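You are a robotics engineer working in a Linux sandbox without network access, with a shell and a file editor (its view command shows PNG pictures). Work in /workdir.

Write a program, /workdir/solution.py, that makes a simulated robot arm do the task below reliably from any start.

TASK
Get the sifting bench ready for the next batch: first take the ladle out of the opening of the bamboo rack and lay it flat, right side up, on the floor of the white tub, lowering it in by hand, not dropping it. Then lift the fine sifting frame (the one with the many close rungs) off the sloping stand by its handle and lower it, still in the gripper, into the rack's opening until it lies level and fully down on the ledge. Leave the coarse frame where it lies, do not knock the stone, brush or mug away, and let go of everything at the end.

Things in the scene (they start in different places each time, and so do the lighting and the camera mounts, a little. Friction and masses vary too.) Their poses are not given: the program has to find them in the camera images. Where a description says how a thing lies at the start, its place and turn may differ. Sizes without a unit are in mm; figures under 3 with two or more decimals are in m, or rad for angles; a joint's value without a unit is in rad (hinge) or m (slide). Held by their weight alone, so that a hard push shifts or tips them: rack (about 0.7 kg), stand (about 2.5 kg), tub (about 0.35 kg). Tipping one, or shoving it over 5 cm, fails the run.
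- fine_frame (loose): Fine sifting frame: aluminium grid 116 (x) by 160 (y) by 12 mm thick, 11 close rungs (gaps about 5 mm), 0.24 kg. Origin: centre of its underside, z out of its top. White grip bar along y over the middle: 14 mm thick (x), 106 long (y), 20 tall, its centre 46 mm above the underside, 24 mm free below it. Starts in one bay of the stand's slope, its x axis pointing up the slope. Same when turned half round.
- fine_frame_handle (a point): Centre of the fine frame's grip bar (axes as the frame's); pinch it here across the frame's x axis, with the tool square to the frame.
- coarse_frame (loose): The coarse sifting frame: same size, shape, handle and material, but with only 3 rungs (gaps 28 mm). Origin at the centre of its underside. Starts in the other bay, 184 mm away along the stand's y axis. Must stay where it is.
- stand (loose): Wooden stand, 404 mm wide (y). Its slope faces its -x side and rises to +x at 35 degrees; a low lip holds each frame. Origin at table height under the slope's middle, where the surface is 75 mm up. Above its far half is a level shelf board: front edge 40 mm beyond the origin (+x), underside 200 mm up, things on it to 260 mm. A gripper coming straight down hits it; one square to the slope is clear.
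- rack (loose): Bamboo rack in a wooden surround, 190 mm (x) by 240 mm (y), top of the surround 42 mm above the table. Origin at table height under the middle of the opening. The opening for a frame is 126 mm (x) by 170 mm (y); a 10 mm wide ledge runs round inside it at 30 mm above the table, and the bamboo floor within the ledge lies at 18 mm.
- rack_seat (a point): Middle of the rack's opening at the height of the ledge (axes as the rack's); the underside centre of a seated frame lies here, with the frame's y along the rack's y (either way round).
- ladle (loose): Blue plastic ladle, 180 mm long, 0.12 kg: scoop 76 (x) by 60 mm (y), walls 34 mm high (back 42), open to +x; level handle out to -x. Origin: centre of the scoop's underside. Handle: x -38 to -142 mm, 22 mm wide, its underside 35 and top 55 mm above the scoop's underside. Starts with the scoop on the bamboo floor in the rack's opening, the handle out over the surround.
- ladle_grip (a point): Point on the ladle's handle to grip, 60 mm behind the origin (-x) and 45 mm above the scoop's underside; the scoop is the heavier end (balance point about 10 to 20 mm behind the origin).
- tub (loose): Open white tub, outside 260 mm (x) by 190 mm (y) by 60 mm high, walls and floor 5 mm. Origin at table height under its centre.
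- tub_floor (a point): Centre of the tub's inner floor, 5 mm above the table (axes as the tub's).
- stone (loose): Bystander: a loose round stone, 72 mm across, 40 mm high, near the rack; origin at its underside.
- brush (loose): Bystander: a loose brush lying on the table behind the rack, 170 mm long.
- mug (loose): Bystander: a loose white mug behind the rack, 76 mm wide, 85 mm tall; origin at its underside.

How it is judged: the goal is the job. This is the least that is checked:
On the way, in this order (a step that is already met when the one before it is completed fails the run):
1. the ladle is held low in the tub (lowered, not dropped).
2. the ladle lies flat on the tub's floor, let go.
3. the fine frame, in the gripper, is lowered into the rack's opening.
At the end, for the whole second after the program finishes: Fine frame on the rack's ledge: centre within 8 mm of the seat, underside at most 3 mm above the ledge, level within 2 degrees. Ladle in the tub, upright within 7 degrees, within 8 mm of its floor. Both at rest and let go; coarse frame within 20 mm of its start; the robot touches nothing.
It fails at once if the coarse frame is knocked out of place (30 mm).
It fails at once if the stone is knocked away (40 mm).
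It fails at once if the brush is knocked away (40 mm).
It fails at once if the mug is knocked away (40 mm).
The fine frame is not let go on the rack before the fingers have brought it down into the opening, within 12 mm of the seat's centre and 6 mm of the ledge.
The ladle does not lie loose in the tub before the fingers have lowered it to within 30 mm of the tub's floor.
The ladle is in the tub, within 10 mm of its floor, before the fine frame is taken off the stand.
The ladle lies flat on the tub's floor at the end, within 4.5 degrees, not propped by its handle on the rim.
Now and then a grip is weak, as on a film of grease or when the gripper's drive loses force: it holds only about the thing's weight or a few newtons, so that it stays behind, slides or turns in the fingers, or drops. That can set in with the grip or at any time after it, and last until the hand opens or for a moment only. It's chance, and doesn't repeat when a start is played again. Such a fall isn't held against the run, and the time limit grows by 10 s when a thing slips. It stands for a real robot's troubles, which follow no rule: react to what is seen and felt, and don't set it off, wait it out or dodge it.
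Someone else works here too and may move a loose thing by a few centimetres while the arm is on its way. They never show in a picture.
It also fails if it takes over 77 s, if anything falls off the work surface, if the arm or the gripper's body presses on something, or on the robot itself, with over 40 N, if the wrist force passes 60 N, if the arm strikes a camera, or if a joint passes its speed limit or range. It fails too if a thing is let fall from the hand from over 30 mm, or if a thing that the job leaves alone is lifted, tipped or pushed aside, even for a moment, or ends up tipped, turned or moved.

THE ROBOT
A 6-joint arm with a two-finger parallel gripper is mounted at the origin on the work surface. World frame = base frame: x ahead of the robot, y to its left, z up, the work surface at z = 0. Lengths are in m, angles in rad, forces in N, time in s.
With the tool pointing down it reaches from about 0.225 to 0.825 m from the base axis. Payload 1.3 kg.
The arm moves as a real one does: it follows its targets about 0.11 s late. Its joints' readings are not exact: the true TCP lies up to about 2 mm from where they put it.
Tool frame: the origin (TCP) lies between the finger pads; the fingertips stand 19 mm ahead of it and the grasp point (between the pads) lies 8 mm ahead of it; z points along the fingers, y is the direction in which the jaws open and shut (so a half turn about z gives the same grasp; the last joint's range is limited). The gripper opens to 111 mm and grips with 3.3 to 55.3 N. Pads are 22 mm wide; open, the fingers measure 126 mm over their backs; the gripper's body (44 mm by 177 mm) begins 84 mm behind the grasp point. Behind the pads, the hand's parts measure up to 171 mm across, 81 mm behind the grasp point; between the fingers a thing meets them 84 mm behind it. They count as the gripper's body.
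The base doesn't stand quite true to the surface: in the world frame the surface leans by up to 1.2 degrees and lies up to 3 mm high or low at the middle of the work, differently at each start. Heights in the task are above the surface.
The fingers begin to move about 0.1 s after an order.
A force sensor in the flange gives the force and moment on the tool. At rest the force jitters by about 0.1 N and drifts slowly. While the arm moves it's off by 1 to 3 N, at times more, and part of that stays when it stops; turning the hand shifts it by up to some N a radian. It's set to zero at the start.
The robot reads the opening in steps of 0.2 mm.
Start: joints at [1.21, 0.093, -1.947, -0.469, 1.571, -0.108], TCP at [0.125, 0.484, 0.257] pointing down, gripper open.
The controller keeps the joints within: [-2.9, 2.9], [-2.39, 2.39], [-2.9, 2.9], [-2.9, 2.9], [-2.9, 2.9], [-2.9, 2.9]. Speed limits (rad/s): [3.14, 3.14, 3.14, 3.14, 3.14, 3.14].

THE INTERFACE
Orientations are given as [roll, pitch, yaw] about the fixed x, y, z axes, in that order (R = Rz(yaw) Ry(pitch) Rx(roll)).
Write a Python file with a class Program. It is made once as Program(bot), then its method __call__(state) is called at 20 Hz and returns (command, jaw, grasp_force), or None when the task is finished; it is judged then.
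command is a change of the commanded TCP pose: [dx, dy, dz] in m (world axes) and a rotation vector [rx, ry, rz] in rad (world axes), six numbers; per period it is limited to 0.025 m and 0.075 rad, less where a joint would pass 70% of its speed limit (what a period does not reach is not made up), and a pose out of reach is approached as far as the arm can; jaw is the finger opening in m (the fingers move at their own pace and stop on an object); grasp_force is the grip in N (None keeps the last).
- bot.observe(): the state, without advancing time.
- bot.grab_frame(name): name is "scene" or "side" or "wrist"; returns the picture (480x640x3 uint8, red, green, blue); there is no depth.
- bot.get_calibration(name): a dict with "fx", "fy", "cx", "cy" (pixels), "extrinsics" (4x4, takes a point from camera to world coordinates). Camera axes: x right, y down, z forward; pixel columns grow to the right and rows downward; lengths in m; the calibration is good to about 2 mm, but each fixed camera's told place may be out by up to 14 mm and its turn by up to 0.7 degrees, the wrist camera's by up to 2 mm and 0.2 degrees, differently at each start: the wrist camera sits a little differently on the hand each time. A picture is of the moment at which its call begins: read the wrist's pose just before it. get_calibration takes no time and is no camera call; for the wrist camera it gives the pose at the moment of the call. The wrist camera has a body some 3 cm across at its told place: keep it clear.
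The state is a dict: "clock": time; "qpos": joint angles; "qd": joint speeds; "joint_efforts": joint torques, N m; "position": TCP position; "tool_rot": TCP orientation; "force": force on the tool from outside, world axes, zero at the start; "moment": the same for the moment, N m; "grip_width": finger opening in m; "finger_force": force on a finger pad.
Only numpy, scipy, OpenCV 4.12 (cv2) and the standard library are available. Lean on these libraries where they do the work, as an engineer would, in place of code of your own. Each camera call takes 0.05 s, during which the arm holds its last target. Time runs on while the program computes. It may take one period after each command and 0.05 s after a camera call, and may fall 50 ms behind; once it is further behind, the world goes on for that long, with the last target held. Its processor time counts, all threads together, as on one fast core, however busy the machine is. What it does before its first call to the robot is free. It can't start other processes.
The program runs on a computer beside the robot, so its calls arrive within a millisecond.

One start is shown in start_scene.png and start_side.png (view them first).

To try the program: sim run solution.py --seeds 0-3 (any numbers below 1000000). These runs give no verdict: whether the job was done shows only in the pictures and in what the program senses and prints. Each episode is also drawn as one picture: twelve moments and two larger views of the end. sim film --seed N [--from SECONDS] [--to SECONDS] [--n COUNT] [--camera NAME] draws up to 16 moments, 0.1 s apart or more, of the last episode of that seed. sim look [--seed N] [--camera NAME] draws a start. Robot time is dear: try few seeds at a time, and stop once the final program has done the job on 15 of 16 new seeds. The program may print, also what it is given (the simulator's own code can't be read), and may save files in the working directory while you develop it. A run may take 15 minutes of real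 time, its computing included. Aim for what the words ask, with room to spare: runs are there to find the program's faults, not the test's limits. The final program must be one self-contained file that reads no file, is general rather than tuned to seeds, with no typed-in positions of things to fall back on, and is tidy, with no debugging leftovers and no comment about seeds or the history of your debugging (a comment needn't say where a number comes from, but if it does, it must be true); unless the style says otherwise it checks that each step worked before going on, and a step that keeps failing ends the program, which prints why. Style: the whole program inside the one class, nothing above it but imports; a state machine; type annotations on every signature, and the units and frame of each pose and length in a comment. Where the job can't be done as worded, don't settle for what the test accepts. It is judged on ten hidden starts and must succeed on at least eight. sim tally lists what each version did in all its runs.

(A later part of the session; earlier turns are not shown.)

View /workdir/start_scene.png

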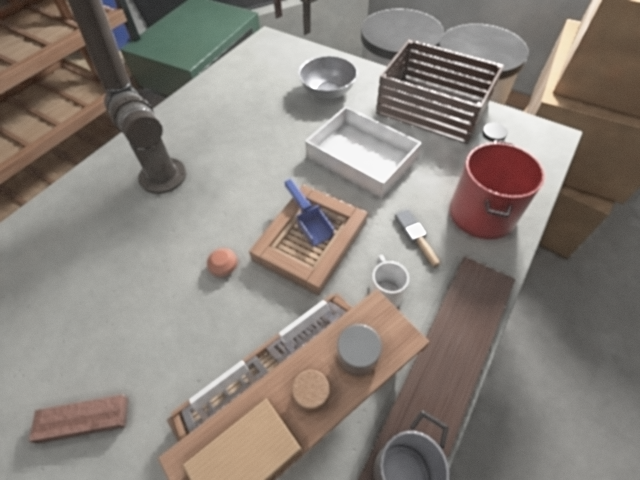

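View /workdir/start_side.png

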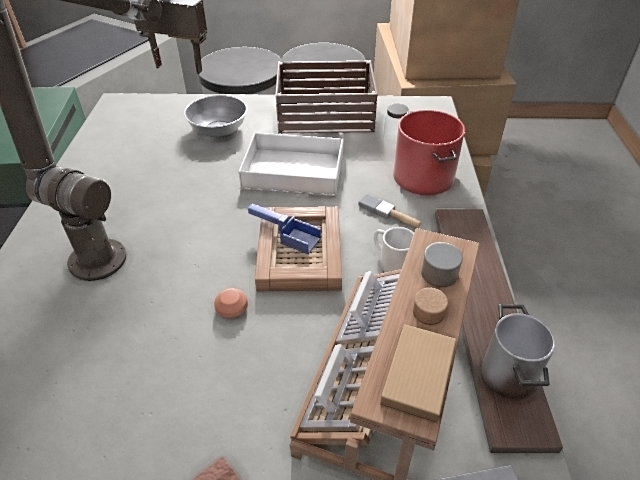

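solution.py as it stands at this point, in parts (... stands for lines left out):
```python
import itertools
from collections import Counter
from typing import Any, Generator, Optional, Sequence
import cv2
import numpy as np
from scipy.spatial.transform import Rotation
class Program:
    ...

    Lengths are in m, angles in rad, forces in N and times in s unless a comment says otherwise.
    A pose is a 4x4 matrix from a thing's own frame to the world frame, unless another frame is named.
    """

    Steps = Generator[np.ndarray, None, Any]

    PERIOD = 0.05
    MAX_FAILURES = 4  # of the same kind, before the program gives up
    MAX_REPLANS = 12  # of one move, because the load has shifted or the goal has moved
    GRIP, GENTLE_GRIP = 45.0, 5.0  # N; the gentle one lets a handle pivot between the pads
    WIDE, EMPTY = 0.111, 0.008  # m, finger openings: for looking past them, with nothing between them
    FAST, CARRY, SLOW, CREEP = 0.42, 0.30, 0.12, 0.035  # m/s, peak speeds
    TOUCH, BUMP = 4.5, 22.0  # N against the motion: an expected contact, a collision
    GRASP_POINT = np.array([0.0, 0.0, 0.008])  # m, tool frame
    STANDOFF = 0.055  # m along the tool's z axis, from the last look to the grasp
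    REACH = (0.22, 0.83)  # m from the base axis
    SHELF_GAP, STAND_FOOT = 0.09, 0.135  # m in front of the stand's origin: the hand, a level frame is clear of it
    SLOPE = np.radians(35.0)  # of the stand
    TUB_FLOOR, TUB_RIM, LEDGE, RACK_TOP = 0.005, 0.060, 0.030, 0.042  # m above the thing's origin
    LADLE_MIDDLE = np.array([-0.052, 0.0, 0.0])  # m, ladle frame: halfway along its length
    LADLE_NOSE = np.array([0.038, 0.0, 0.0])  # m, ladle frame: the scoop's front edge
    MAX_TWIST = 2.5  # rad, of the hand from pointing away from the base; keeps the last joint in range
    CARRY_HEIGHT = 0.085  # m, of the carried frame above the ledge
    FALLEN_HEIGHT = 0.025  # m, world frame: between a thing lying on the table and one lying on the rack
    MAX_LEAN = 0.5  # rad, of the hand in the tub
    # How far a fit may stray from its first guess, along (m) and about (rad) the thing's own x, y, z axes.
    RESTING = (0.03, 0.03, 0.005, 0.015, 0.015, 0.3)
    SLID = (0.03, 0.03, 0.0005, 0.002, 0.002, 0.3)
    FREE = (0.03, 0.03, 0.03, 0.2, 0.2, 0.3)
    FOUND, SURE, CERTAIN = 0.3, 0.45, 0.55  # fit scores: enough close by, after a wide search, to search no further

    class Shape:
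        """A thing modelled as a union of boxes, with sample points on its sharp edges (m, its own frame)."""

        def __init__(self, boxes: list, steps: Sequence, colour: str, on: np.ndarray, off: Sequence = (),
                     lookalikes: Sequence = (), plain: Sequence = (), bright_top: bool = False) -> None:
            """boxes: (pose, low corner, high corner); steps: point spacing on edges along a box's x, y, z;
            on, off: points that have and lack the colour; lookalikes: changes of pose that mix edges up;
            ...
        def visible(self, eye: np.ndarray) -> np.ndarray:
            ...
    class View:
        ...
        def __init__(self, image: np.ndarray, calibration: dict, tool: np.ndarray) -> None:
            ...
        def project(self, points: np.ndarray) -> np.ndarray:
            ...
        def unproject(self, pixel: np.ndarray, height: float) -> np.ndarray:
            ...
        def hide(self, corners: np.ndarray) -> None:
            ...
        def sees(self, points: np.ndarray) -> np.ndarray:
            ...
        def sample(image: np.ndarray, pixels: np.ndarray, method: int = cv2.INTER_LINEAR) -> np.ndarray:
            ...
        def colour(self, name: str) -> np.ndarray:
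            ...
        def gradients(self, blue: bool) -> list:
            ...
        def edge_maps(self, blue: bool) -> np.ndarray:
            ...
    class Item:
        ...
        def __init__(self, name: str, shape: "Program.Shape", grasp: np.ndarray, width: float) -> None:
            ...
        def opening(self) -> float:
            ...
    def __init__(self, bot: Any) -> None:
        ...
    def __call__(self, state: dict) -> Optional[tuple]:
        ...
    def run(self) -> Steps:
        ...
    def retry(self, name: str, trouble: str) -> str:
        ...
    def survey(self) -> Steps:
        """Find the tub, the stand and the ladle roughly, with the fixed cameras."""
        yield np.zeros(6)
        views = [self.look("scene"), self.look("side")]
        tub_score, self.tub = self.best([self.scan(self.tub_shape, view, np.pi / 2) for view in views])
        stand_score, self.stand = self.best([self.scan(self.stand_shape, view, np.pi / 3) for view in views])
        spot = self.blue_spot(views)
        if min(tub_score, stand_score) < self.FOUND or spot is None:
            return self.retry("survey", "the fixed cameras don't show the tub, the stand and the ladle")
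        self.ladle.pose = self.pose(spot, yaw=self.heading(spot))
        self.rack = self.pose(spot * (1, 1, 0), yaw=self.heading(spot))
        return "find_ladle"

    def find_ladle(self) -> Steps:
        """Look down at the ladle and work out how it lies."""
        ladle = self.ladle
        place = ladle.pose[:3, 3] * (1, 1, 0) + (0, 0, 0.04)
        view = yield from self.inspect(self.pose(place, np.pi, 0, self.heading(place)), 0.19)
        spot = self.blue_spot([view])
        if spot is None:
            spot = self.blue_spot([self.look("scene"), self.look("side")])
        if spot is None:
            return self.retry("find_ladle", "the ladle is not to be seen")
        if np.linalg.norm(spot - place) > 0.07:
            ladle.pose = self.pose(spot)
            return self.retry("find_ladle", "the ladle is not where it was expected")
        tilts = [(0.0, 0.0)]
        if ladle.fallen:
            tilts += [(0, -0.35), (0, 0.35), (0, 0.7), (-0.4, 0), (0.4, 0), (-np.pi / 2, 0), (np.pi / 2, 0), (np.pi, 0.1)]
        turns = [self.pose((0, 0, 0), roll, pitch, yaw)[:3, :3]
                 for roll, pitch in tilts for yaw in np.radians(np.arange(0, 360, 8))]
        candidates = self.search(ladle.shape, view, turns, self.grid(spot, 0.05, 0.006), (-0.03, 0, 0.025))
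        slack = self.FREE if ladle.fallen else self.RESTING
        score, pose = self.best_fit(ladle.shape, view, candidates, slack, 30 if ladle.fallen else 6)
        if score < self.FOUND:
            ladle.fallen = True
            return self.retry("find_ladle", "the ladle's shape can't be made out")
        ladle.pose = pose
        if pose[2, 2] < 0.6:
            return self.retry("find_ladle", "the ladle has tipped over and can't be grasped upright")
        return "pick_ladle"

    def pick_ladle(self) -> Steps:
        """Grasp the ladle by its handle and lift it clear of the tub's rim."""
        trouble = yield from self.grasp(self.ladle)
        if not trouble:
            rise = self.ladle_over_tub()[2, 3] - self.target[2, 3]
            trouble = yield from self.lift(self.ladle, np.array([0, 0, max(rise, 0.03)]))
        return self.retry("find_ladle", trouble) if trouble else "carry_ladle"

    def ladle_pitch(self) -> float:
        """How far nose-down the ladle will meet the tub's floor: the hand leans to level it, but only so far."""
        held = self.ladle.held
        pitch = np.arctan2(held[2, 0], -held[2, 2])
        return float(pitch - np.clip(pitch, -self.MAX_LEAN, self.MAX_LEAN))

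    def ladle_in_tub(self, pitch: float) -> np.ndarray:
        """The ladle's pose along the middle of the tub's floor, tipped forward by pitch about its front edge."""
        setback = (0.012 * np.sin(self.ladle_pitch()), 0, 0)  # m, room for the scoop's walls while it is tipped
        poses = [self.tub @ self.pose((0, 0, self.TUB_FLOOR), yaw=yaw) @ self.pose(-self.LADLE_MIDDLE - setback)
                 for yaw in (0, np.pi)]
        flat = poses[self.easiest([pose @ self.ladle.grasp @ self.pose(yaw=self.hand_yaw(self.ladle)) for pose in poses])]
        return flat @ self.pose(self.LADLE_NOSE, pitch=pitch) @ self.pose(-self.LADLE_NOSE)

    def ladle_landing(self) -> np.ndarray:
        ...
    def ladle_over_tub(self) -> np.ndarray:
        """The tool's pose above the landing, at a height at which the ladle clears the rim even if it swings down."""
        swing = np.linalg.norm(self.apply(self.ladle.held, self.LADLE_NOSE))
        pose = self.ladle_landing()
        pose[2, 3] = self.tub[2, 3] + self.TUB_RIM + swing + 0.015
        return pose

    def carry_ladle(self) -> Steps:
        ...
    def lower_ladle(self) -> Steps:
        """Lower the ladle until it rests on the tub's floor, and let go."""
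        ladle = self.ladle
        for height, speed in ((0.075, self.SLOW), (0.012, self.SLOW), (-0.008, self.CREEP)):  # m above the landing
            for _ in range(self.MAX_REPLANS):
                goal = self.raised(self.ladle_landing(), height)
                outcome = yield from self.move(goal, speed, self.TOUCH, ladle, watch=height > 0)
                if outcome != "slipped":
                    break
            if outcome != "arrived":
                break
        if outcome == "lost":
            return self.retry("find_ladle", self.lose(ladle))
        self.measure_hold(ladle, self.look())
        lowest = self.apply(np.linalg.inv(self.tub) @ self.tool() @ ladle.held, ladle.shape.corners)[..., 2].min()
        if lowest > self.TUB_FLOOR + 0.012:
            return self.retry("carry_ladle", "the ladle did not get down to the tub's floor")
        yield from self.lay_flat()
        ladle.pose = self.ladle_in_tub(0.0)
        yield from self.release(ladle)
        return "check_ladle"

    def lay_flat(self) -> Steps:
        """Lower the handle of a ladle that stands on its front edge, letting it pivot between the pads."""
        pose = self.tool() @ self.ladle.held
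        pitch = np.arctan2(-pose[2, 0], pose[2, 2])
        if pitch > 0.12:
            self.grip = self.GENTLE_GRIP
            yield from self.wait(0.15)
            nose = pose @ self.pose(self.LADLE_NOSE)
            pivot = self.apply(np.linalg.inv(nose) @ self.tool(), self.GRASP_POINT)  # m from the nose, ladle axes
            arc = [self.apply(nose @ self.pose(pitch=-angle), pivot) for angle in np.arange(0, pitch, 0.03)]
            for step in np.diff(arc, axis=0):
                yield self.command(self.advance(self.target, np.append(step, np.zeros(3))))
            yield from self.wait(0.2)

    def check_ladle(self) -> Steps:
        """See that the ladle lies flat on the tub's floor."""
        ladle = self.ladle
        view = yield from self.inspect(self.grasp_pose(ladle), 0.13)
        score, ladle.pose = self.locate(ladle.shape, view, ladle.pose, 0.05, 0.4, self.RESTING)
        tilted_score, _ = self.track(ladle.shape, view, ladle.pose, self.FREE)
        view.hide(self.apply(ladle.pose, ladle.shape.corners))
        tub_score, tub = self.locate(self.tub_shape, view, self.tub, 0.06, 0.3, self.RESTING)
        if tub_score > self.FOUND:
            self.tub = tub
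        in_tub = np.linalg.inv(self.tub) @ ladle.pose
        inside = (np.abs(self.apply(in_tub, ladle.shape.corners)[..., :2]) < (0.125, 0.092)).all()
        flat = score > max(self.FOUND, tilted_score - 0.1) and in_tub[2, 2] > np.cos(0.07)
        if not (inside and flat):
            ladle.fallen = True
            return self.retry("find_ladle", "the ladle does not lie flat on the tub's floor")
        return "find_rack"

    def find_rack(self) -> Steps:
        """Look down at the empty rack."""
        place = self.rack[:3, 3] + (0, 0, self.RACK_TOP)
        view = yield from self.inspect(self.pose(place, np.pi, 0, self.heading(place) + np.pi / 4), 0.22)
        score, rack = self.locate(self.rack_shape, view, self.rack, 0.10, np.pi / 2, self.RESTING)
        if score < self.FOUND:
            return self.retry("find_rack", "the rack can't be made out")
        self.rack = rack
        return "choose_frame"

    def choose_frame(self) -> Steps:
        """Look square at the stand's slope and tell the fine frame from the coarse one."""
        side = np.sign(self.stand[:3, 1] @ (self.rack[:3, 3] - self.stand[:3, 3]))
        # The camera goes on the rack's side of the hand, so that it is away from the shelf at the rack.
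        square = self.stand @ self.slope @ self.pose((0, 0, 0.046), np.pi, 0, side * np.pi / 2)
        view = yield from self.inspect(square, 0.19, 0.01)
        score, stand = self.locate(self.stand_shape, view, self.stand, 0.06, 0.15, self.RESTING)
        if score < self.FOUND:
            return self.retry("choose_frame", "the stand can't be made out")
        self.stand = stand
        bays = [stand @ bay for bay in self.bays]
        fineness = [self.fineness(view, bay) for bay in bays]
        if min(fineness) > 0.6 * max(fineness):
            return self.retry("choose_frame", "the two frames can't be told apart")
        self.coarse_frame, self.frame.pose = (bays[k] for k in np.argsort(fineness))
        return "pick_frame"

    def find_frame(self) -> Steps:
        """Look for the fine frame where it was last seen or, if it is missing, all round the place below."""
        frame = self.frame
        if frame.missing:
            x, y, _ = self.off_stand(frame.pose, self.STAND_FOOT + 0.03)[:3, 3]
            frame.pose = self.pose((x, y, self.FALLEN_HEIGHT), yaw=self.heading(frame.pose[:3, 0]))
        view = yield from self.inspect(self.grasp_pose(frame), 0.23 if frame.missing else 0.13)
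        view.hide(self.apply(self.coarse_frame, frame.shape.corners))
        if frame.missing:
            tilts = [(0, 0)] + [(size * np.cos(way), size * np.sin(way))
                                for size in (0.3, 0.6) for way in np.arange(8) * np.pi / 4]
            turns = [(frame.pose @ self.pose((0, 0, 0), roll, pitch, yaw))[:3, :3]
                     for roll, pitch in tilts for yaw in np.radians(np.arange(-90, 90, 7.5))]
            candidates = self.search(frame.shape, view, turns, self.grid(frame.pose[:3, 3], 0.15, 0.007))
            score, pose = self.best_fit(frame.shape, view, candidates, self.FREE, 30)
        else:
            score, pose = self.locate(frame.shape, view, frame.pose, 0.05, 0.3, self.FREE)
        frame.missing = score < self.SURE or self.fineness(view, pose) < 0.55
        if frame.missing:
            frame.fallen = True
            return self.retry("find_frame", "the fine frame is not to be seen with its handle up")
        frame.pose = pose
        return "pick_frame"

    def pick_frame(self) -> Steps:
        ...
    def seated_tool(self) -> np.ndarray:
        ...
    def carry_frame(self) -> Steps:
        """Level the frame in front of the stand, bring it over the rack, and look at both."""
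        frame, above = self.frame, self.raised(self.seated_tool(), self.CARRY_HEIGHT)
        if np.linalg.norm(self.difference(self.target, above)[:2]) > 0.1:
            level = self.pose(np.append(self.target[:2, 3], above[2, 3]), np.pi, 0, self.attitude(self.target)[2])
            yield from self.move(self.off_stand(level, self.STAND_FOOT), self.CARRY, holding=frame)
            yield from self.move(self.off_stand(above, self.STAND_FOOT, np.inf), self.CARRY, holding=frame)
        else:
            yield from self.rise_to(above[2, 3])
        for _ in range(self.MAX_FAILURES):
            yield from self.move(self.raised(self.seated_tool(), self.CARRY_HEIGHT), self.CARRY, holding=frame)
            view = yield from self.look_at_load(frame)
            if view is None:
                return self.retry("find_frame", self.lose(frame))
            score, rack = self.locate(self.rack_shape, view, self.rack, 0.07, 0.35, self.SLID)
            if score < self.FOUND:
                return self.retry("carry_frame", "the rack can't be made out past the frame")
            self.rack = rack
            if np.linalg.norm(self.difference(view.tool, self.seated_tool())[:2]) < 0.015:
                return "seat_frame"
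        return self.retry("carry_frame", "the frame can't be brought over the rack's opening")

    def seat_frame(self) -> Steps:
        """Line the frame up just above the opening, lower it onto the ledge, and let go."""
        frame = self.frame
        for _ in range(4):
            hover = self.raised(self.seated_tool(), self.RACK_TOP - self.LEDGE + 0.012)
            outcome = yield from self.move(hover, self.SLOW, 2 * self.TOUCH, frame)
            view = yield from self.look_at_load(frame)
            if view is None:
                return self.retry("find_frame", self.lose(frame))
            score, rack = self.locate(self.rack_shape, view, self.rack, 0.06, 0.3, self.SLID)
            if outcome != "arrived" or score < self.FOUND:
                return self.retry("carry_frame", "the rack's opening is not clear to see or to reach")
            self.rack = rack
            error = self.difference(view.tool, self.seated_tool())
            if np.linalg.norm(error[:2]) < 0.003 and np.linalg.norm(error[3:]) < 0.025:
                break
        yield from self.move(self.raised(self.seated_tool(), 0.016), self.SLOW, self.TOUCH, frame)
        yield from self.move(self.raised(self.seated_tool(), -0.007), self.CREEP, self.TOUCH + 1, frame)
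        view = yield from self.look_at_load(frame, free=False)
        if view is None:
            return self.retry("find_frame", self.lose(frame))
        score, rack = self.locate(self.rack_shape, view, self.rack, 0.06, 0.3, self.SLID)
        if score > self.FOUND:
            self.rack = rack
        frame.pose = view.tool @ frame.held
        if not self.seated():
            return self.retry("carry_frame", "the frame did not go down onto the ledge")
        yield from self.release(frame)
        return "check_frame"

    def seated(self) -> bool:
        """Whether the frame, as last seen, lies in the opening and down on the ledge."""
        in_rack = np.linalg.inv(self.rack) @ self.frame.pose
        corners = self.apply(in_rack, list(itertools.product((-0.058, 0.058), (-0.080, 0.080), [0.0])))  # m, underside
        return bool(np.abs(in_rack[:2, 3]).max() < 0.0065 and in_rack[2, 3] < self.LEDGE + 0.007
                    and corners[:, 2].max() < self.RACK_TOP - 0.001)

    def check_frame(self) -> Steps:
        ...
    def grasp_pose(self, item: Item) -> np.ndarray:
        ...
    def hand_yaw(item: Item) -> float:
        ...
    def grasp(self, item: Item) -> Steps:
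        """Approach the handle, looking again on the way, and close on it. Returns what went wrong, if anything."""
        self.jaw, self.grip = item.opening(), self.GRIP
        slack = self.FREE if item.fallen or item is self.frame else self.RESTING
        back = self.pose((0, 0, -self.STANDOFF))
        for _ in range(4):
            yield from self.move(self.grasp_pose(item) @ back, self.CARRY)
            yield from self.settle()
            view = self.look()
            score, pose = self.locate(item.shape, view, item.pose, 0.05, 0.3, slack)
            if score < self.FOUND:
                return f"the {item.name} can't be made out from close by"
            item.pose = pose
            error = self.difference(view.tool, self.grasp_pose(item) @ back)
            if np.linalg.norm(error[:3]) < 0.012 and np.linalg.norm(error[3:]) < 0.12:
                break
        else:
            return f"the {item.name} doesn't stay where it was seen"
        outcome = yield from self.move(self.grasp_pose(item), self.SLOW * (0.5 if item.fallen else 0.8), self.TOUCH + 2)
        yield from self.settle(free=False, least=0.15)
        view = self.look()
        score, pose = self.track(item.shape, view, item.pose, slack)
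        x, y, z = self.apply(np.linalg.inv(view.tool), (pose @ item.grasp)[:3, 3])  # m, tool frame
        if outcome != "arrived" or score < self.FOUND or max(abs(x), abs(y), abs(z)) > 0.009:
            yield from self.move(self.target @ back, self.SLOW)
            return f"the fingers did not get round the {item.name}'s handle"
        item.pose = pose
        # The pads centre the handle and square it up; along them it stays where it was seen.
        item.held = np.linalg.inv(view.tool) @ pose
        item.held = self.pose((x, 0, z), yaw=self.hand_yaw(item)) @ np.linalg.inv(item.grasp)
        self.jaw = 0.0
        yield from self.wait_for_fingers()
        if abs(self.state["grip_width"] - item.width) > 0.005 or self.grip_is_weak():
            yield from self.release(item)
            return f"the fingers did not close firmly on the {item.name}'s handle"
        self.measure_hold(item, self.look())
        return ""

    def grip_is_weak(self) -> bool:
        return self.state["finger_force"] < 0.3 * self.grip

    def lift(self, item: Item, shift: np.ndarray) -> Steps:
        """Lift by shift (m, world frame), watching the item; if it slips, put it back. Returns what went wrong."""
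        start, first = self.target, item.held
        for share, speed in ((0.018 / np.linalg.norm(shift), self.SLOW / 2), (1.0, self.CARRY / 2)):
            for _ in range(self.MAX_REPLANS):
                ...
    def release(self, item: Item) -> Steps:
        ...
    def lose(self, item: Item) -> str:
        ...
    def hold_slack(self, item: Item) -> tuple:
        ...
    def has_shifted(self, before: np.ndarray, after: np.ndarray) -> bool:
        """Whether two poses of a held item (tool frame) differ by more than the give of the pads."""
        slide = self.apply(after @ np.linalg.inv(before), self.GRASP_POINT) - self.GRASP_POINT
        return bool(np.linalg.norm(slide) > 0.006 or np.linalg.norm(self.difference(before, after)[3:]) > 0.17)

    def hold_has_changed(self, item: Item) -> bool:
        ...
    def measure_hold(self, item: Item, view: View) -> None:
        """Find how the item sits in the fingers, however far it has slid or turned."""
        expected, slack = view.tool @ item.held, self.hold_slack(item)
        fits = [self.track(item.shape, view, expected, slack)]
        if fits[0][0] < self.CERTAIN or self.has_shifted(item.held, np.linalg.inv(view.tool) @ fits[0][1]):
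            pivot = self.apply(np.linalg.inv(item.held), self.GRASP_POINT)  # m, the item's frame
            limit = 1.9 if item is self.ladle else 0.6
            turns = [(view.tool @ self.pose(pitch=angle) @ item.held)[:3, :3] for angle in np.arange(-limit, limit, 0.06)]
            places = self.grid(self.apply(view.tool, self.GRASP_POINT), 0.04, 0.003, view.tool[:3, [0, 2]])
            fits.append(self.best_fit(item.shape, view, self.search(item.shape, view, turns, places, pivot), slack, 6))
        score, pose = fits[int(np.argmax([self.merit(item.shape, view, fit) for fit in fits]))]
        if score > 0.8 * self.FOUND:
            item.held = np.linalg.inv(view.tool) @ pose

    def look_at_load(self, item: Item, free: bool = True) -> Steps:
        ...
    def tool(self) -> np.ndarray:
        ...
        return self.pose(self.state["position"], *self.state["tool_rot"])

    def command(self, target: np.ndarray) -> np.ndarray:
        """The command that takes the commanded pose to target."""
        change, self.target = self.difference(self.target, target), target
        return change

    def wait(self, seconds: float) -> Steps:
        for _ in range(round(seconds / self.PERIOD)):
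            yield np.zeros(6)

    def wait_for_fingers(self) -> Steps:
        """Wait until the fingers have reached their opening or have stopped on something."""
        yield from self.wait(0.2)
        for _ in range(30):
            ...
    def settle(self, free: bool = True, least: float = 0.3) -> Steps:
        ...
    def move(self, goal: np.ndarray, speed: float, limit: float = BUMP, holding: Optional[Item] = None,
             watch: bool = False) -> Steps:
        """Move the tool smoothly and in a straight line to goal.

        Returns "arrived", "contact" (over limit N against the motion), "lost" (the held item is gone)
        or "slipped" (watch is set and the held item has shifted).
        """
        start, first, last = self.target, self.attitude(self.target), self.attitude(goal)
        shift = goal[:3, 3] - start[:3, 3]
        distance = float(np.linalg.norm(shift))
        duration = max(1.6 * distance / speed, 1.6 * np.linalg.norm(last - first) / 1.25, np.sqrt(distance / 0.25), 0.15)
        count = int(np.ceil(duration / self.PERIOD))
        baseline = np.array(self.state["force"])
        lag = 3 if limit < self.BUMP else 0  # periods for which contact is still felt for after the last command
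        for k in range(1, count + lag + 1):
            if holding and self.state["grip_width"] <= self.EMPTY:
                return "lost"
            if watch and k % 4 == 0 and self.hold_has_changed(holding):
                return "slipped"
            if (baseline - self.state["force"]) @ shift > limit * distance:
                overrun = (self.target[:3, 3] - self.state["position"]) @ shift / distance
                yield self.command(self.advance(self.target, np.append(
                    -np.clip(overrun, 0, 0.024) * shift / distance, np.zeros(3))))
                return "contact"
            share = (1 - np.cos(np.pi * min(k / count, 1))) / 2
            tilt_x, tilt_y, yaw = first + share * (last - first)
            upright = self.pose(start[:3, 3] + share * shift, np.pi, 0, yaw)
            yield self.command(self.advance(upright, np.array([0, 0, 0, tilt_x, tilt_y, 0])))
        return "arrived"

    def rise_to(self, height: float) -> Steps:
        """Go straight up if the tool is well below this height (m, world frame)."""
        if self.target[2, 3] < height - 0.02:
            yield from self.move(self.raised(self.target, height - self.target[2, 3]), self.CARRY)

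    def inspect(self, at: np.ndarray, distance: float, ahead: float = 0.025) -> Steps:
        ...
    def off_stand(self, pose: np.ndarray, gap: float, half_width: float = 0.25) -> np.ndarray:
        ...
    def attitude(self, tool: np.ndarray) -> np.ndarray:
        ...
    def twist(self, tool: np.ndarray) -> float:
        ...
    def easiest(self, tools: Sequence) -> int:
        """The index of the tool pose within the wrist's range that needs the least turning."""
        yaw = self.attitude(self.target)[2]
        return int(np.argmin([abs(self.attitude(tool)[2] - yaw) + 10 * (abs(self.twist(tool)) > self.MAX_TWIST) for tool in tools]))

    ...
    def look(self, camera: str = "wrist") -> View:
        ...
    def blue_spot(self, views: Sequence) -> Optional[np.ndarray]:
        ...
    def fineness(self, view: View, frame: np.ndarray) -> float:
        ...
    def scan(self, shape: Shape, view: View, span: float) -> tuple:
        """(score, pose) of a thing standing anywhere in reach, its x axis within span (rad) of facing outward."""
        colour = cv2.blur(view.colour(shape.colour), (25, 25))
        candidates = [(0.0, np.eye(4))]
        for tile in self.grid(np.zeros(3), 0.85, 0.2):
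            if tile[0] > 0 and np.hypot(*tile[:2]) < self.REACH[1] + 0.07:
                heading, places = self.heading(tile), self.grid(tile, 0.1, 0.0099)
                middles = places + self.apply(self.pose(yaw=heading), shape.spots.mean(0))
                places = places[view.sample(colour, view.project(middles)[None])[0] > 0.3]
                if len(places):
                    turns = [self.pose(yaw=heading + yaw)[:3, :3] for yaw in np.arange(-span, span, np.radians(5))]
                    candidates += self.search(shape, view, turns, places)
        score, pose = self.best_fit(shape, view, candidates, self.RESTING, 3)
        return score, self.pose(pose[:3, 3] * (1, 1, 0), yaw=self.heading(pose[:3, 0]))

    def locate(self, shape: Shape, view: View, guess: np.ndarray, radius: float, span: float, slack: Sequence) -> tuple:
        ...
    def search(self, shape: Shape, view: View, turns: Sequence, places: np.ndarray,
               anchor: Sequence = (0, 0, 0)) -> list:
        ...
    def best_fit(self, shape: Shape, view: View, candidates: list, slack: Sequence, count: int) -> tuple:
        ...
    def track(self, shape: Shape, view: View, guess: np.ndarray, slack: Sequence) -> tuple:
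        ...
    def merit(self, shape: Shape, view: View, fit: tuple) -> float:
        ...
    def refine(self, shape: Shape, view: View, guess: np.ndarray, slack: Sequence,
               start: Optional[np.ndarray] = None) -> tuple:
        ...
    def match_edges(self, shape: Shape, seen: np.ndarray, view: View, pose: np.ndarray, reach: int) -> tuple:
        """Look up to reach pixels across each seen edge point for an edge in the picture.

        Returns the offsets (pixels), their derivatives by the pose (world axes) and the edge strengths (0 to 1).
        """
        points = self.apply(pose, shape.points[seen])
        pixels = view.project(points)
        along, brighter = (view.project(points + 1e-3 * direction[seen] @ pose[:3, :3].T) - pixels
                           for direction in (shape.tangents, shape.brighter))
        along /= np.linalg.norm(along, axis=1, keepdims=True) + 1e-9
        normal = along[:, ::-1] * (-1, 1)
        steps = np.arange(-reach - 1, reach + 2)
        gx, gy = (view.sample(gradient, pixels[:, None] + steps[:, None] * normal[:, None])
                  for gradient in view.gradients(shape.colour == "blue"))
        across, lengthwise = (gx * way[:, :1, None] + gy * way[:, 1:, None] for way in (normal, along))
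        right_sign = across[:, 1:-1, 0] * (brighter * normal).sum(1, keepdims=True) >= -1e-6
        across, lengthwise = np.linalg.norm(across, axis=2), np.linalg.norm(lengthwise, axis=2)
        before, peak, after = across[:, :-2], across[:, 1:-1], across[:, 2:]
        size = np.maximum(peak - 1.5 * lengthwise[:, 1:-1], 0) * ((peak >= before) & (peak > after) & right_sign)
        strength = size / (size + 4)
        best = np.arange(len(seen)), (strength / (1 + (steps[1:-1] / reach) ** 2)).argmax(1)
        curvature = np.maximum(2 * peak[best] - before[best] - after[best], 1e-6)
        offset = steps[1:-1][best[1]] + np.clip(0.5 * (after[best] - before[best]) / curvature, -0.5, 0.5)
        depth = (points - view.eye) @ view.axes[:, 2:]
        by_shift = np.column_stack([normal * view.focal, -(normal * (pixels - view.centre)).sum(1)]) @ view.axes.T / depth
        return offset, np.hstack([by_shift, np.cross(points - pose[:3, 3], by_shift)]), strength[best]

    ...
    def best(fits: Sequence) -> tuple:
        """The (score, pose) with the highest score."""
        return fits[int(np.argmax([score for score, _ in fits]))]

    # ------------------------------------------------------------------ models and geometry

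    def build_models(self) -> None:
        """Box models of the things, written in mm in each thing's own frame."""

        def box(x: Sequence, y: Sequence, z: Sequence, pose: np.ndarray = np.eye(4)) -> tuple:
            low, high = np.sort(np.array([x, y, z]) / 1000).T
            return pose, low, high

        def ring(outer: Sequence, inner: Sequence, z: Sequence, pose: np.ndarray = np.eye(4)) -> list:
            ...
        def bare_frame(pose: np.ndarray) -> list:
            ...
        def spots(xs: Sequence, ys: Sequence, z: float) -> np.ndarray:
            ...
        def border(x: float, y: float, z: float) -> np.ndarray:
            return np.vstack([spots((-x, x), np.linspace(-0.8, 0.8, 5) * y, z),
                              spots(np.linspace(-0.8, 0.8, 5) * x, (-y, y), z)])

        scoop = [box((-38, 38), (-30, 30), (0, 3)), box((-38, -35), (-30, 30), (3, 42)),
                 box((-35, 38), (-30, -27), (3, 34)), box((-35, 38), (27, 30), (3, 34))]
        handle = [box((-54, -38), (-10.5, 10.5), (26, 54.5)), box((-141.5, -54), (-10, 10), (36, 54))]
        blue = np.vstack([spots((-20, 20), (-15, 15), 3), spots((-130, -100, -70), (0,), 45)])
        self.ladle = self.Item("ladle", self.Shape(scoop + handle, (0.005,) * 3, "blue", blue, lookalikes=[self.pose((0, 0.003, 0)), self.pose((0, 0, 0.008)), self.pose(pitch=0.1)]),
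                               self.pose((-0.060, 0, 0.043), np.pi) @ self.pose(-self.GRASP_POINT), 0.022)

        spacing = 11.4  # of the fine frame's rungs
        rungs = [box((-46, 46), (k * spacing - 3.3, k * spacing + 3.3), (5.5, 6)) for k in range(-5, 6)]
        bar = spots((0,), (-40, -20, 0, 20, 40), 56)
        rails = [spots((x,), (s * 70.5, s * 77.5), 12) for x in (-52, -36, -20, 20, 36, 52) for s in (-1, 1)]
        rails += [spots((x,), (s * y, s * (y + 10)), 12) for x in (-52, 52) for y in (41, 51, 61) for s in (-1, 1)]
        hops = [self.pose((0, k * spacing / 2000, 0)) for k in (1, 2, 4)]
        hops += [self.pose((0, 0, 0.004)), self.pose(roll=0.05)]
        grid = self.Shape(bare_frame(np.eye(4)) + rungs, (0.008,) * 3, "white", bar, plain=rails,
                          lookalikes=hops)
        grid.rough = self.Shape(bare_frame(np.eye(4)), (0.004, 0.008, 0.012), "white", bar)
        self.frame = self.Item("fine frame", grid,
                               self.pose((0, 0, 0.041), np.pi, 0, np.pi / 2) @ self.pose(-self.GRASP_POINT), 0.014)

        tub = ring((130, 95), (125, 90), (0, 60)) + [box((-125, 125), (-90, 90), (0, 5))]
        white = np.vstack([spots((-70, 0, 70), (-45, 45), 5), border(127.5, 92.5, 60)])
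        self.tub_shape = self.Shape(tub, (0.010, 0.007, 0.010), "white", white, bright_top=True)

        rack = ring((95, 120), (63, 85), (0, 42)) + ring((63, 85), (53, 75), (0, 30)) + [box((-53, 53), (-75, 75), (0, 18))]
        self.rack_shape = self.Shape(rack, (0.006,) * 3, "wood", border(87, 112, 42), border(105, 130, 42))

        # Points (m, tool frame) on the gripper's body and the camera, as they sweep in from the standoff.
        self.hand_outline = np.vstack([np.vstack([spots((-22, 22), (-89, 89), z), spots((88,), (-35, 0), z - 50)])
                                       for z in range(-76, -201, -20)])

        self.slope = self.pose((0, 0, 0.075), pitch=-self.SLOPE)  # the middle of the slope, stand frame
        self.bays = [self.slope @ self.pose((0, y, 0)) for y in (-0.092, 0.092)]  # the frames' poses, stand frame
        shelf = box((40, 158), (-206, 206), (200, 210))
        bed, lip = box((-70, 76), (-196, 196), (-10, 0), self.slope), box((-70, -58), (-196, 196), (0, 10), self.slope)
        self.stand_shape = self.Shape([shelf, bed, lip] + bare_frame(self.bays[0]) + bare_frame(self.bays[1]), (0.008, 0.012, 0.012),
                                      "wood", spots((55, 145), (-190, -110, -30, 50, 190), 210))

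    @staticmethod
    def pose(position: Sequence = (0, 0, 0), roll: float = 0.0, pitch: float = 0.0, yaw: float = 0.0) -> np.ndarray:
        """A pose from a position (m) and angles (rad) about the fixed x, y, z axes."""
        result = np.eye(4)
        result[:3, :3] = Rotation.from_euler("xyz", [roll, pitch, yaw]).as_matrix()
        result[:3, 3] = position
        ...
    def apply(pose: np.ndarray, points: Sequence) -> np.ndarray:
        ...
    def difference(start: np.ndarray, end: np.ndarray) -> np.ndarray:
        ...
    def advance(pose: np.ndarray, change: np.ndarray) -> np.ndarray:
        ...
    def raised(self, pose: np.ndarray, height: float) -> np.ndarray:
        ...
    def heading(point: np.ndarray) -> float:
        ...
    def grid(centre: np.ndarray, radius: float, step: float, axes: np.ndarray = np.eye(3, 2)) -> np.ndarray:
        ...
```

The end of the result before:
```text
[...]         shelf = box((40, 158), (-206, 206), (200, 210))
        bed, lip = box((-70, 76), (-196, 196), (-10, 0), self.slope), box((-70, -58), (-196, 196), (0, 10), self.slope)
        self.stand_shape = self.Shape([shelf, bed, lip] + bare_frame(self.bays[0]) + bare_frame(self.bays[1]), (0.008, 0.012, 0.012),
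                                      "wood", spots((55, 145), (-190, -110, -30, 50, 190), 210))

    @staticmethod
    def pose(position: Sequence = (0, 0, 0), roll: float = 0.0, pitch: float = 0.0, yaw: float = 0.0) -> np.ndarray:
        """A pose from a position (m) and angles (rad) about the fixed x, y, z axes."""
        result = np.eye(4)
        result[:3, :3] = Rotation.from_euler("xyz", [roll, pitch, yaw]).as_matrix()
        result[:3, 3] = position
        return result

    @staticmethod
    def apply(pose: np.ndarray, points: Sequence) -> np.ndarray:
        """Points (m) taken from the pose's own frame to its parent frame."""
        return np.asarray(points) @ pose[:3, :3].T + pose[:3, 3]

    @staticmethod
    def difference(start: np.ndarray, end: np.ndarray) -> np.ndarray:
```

```bash
cd /workdir; python3 - <<'E'
s=open('solution.py').read()
def rep(a,b,n=1):
    global s
    assert s.count(a)==1,(a,s.count(a))
    s=s.replace(a,b)
def between(a,b,new):
    global s
    i=s.index(a); j=s.index(b,i); s=s[:i]+new+s[j:]
between("    PERIOD = 0.05\n","    class Shape:",'''    PERIOD = 0.05  # s
    MAX_FAILURES = 4  # of the same kind, before the program gives up
    MAX_REPLANS = 12  # of one move, because the load has shifted or the goal has moved

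    GRIP, GENTLE_GRIP = 45.0, 5.0  # N; the gentle one lets a handle pivot between the pads
    WIDE, EMPTY = 0.111, 0.008  # m, finger openings: for looking past them, with nothing between them
    FAST, CARRY, SLOW, CREEP = 0.42, 0.30, 0.12, 0.035  # m/s, peak speeds
    TOUCH, BUMP = 4.5, 22.0  # N against the motion: an expected contact, a collision
    GRASP_POINT = np.array([0.0, 0.0, 0.008])  # m, tool frame
    STANDOFF = 0.055  # m along the tool's z axis, from where the handle is looked at to the grasp
    REACH = (0.22, 0.83)  # m from the base axis
    MAX_TWIST = 2.5  # rad, of the hand from pointing away from the base; keeps the last joint in range
    MAX_LEAN = 0.5  # rad, of the hand in the tub

    SLOPE = np.radians(35.0)  # rad, of the stand
    SHELF_GAP = 0.09  # m in front of the stand's origin (stand frame), where an upright hand clears the shelf
    STAND_FOOT = 0.135  # m in front of the stand's origin (stand frame), where a level frame clears the stand
    TUB_FLOOR, TUB_RIM = 0.005, 0.060  # m, heights in the tub's frame
    LEDGE, RACK_TOP = 0.030, 0.042  # m, heights in the rack's frame
    CARRY_HEIGHT = 0.085  # m, of the carried frame above the ledge
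    FALLEN_HEIGHT = 0.025  # m, world frame: between a thing lying on the table and one lying on the rack
    LADLE_MIDDLE = np.array([-0.052, 0.0, 0.0])  # m, ladle frame: halfway along its length
    LADLE_NOSE = np.array([0.038, 0.0, 0.0])  # m, ladle frame: the scoop's front edge

    # How far a fit may stray from its first guess, along (m) and about (rad) the thing's own x, y, z axes.
    RESTING = (0.03, 0.03, 0.005, 0.015, 0.015, 0.3)  # upright on a surface that is roughly known
    SLID = (0.03, 0.03, 0.0005, 0.002, 0.002, 0.3)  # on a surface that has been measured
    FREE = (0.03, 0.03, 0.03, 0.2, 0.2, 0.3)
    # Fit scores: enough for a thing at its expected place, enough after a wide search, enough to search no further.
    FOUND, SURE, CERTAIN = 0.3, 0.45, 0.55

''')
rep('''            tilts += [(0, -0.35), (0, 0.35), (0, 0.7), (-0.4, 0), (0.4, 0), (-np.pi / 2, 0), (np.pi / 2, 0), (np.pi, 0.1)]
''','''            tilts += [(0, -0.35), (0, 0.35), (0, 0.7), (-0.4, 0), (0.4, 0)]
            tilts += [(-np.pi / 2, 0), (np.pi / 2, 0), (np.pi, 0.1)]
''')
rep("        tilts = [(0.0, 0.0)]\n","        tilts = [(0.0, 0.0)]  # rad, roll and pitch\n")
rep("+ (0, 0, 0.04)\n","+ (0, 0, 0.04)  # m, world frame, at the height of its middle\n")
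rep('''        candidates = self.search(ladle.shape, view, turns, self.grid(spot, 0.05, 0.006), (-0.03, 0, 0.025))
''','''        middle = (-0.03, 0, 0.025)  # m, ladle frame: about the middle of its blue patch
        candidates = self.search(ladle.shape, view, turns, self.grid(spot, 0.05, 0.006), middle)
''')
rep('''        ladle.pose = pose
        if pose[2, 2] < 0.6:''','''        ladle.pose = pose
        if not ladle.fallen:
            self.rack = self.pose(pose[:3, 3] * (1, 1, 0))  # a first guess: the scoop lies in the rack's opening
        if pose[2, 2] < 0.6:''')
rep("        self.rack = self.pose(spot * (1, 1, 0), yaw=self.heading(spot))\n","        self.rack = self.pose(spot * (1, 1, 0))\n")
rep("self.ladle.pose = self.pose(spot, yaw=self.heading(spot))","self.ladle.pose = self.pose(spot)")
rep("- self.target[2, 3]\n            trouble","- self.target[2, 3]  # m, world frame\n            trouble")
rep('''        flat = poses[self.easiest([pose @ self.ladle.grasp @ self.pose(yaw=self.hand_yaw(self.ladle)) for pose in poses])]
''','''        grasp = self.ladle.grasp @ self.pose(yaw=self.hand_yaw(self.ladle))  # the tool's pose, ladle frame
        flat = poses[self.easiest([pose @ grasp for pose in poses])]
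''')
rep('"""How far nose-down the ladle will meet the tub\'s floor: the hand leans to level it, but only so far."""','"""The ladle\'s nose-down pitch (rad) as it meets the tub\'s floor: the hand leans to level it, within limits."""')
rep("self.apply(self.ladle.held, self.LADLE_NOSE))\n","self.apply(self.ladle.held, self.LADLE_NOSE))  # m, from the TCP\n")
rep('''        lowest = self.apply(np.linalg.inv(self.tub) @ self.tool() @ ladle.held, ladle.shape.corners)[..., 2].min()
        if lowest > self.TUB_FLOOR + 0.012:''','''        in_tub = np.linalg.inv(self.tub) @ self.tool() @ ladle.held  # the ladle's pose, tub frame
        if self.apply(in_tub, ladle.shape.corners)[..., 2].min() > self.TUB_FLOOR + 0.012:''')
rep("        in_tub = np.linalg.inv(self.tub) @ ladle.pose\n","        in_tub = np.linalg.inv(self.tub) @ ladle.pose  # the ladle's pose, tub frame\n")
rep("< (0.125, 0.092)).all()","< (0.125, 0.092)).all()  # m, tub frame")
rep("+ (0, 0, self.RACK_TOP)\n","+ (0, 0, self.RACK_TOP)  # m, world frame\n")
rep("        # The camera goes on the rack's side of the hand, so that it is away from the shelf at the rack.\n","        # A tool pose between the two handles, with the camera on the rack's side: at the rack it is away from the shelf.\n".replace("A tool pose between the two handles, with the camera on the rack's side: at the rack it is away from the shelf","A tool pose between the handles. The camera is on the rack's side, so at the rack it is away from the shelf"))
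rep("self.STAND_FOOT + 0.03)[:3, 3]\n","self.STAND_FOOT + 0.03)[:3, 3]  # m, world frame\n")
rep("for way in np.arange(8) * np.pi / 4]\n","for way in np.arange(8) * np.pi / 4]  # rad, roll and pitch\n")
rep('''        for _ in range(4):
            hover = self.raised(self.seated_tool(), self.RACK_TOP - self.LEDGE + 0.012)''','''        for _ in range(self.MAX_FAILURES):
            hover = self.raised(self.seated_tool(), self.RACK_TOP - self.LEDGE + 0.012)  # 12 mm over the surround''')
rep('''        for _ in range(4):
            yield from self.move(self.grasp_pose(item) @ back''','''        for _ in range(self.MAX_FAILURES):
            yield from self.move(self.grasp_pose(item) @ back''')
rep("        in_rack = np.linalg.inv(self.rack) @ self.frame.pose\n","        in_rack = np.linalg.inv(self.rack) @ self.frame.pose  # the frame's pose, rack frame\n")
rep("[0.0])))  # m, underside","[0])))  # m, rack frame")
rep("        back = self.pose((0, 0, -self.STANDOFF))\n","        back = self.pose((0, 0, -self.STANDOFF))  # tool frame\n")
rep('''            turns = [(view.tool @ self.pose(pitch=angle) @ item.held)[:3, :3] for angle in np.arange(-limit, limit, 0.06)]
''','''            turns = [(view.tool @ self.pose(pitch=angle) @ item.held)[:3, :3]
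                     for angle in np.arange(-limit, limit, 0.06)]
''')
rep("limit = 1.9 if item is self.ladle else 0.6\n","limit = 1.9 if item is self.ladle else 0.6  # rad\n")
rep("- self.GRASP_POINT\n        return bool","- self.GRASP_POINT  # m, tool frame\n        return bool")
rep('''        duration = max(1.6 * distance / speed, 1.6 * np.linalg.norm(last - first) / 1.25, np.sqrt(distance / 0.25), 0.15)
''','''        # The peak rate is 1.6 times the mean; turning is held to 1.25 rad/s and acceleration to about 1.2 m/s^2.
        turning = np.linalg.norm(last - first)
        duration = max(1.6 * distance / speed, 1.6 * turning / 1.25, np.sqrt(distance / 0.25), 0.15)
''')
rep("        shift = goal[:3, 3] - start[:3, 3]\n","        shift = goal[:3, 3] - start[:3, 3]  # m, world frame\n")
rep("# periods for which contact is still felt for after the last command","# periods in which the arm catches up and may still meet something")
rep('''                overrun = (self.target[:3, 3] - self.state["position"]) @ shift / distance
                yield self.command(self.advance(self.target, np.append(
                    -np.clip(overrun, 0, 0.024) * shift / distance, np.zeros(3))))
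''','''                overrun = (self.target[:3, 3] - self.state["position"]) @ shift / distance  # m, along the move
                yield self.command(self.pose(-np.clip(overrun, 0, 0.024) * shift / distance) @ self.target)
''')
rep("yield self.command(self.advance(self.target, np.append(step, np.zeros(3))))","yield self.command(self.pose(step) @ self.target)")
rep('''        return int(np.argmin([abs(self.attitude(tool)[2] - yaw) + 10 * (abs(self.twist(tool)) > self.MAX_TWIST) for tool in tools]))
''','''        costs = [abs(self.attitude(tool)[2] - yaw) + 10 * (abs(self.twist(tool)) > self.MAX_TWIST) for tool in tools]
        return int(np.argmin(costs))
''')
rep('''    def grip_is_weak(self) -> bool:
''','''    def grip_is_weak(self) -> bool:
        """Whether the pads press with much less than the force that was ordered."""
''')
rep('''    def wait(self, seconds: float) -> Steps:
''','''    def wait(self, seconds: float) -> Steps:
        """Hold the commanded pose."""
''')
rep("        candidates = [(0.0, np.eye(4))]\n","        candidates = []\n")
rep("        score, pose = self.best_fit(shape, view, candidates, self.RESTING, 3)\n","        if not candidates:\n            return 0.0, np.eye(4)\n        score, pose = self.best_fit(shape, view, candidates, self.RESTING, 3)\n")
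rep('''        by_shift = np.column_stack([normal * view.focal, -(normal * (pixels - view.centre)).sum(1)]) @ view.axes.T / depth
''','''        by_camera_shift = np.column_stack([normal * view.focal, -(normal * (pixels - view.centre)).sum(1)]) / depth
        by_shift = by_camera_shift @ view.axes.T
''')
rep('''        self.ladle = self.Item("ladle", self.Shape(scoop + handle, (0.005,) * 3, "blue", blue, lookalikes=[self.pose((0, 0.003, 0)), self.pose((0, 0, 0.008)), self.pose(pitch=0.1)]),
                               self.pose((-0.060, 0, 0.043), np.pi) @ self.pose(-self.GRASP_POINT), 0.022)
''','''        hops = [self.pose((0, 0.003, 0)), self.pose((0, 0, 0.008)), self.pose(pitch=0.1)]  # m and rad, ladle frame
        ladle = self.Shape(scoop + handle, (0.005,) * 3, "blue", blue, lookalikes=hops)
        grasp = self.pose((-0.060, 0, 0.043), np.pi) @ self.pose(-self.GRASP_POINT)  # m, the tool in the ladle's frame
        self.ladle = self.Item("ladle", ladle, grasp, 0.022)
''')
rep("spacing = 11.4  # of the","spacing = 11.4  # mm, of the")
rep("for k in (1, 2, 4)]\n","for k in (1, 2, 4)]  # m and rad, the frame's own frame\n")
rep('''plain=rails,
                          lookalikes=hops)''','''lookalikes=hops, plain=rails)''')
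rep('''        self.frame = self.Item("fine frame", grid,
                               self.pose((0, 0, 0.041), np.pi, 0, np.pi / 2) @ self.pose(-self.GRASP_POINT), 0.014)
''','''        grasp = self.pose((0, 0, 0.041), np.pi, 0, np.pi / 2) @ self.pose(-self.GRASP_POINT)  # m, the same frame
        self.frame = self.Item("fine frame", grid, grasp, 0.014)
''')
rep('''        rack = ring((95, 120), (63, 85), (0, 42)) + ring((63, 85), (53, 75), (0, 30)) + [box((-53, 53), (-75, 75), (0, 18))]
''','''        surround, ledge = ring((95, 120), (63, 85), (0, 42)), ring((63, 85), (53, 75), (0, 30))
        rack = surround + ledge + [box((-53, 53), (-75, 75), (0, 18))]
''')
rep('''        self.stand_shape = self.Shape([shelf, bed, lip] + bare_frame(self.bays[0]) + bare_frame(self.bays[1]), (0.008, 0.012, 0.012),
                                      "wood", spots((55, 145), (-190, -110, -30, 50, 190), 210))
''','''        stand = [shelf, bed, lip] + bare_frame(self.bays[0]) + bare_frame(self.bays[1])
        wood = spots((55, 145), (-190, -110, -30, 50, 190), 210)
        self.stand_shape = self.Shape(stand, (0.008, 0.012, 0.012), "wood", wood)
''')
rep("# the middle of the slope, stand frame","# m, the middle of the slope, stand frame")
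rep("# the frames' poses, stand frame","# m, the frames, stand frame")
rep('''"""Box models of the things, written in mm in each thing's own frame."""''','''"""Box models of the things, each in its own frame. Boxes and spots are written in mm, all else in m."""''')
open('solution.py','w').write(s)
E
awk 'length>120{print NR": "length}' solution.py; python3 - <<'E'
import ast
t=ast.parse(open('/workdir/solution.py').read())
print([type(n).__name__ for n in t.body])
for n in ast.walk(t):
    if isinstance(n,ast.Lambda): print('lambda',n.lineno)
    if isinstance(n,ast.FunctionDef):
        if n.returns is None or any(a.annotation is None and a.arg!='self' for a in n.args.args): print('unannotated',n.name)
E
sim run solution.py --seeds 100-103
```

```text
['Import', 'ImportFrom', 'ImportFrom', 'Import', 'Import', 'ImportFrom', 'ClassDef']
seed 100: ran (34.69 s, 2.79 s of it while the program computed)
  peaks (forces smoothed over 0.04 s; joint_speed as a share of its limit): {'wrist_N': 7.53, 'joint_speed': 0.64}
  printed:
    Done after 33.1 s.
seed 101: ran (35.43 s, 2.68 s of it while the program computed)
  peaks (forces smoothed over 0.04 s; joint_speed as a share of its limit): {'wrist_N': 5.86, 'joint_speed': 0.6}
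  printed:
    Done after 33.8 s.
seed 102: ran (34.95 s, 2.6 s of it while the program computed)
  peaks (forces smoothed over 0.04 s; joint_speed as a share of its limit): {'wrist_N': 6.48, 'joint_speed': 0.68}; upsets: ['tub was moved 26 mm at 10.1 s']
  printed:
    Done after 33.4 s.
seed 103: ran (36.38 s, 2.58 s of it while the program computed)
  peaks (forces smoothed over 0.04 s; joint_speed as a share of its limit): {'wrist_N': 6.18, 'joint_speed': 0.66}; upsets: ['tub was moved 18 mm at 10.3 s']
  printed:
    Done after 34.8 s.
seed 100 drawn, picture: /workdir/pics/film_62_100.png
seed 101 drawn, picture: /workdir/pics/film_62_101.png
seed 102 drawn, picture: /workdir/pics/film_62_102.png
seed 103 drawn, picture: /workdir/pics/film_62_103.png
4 run
```

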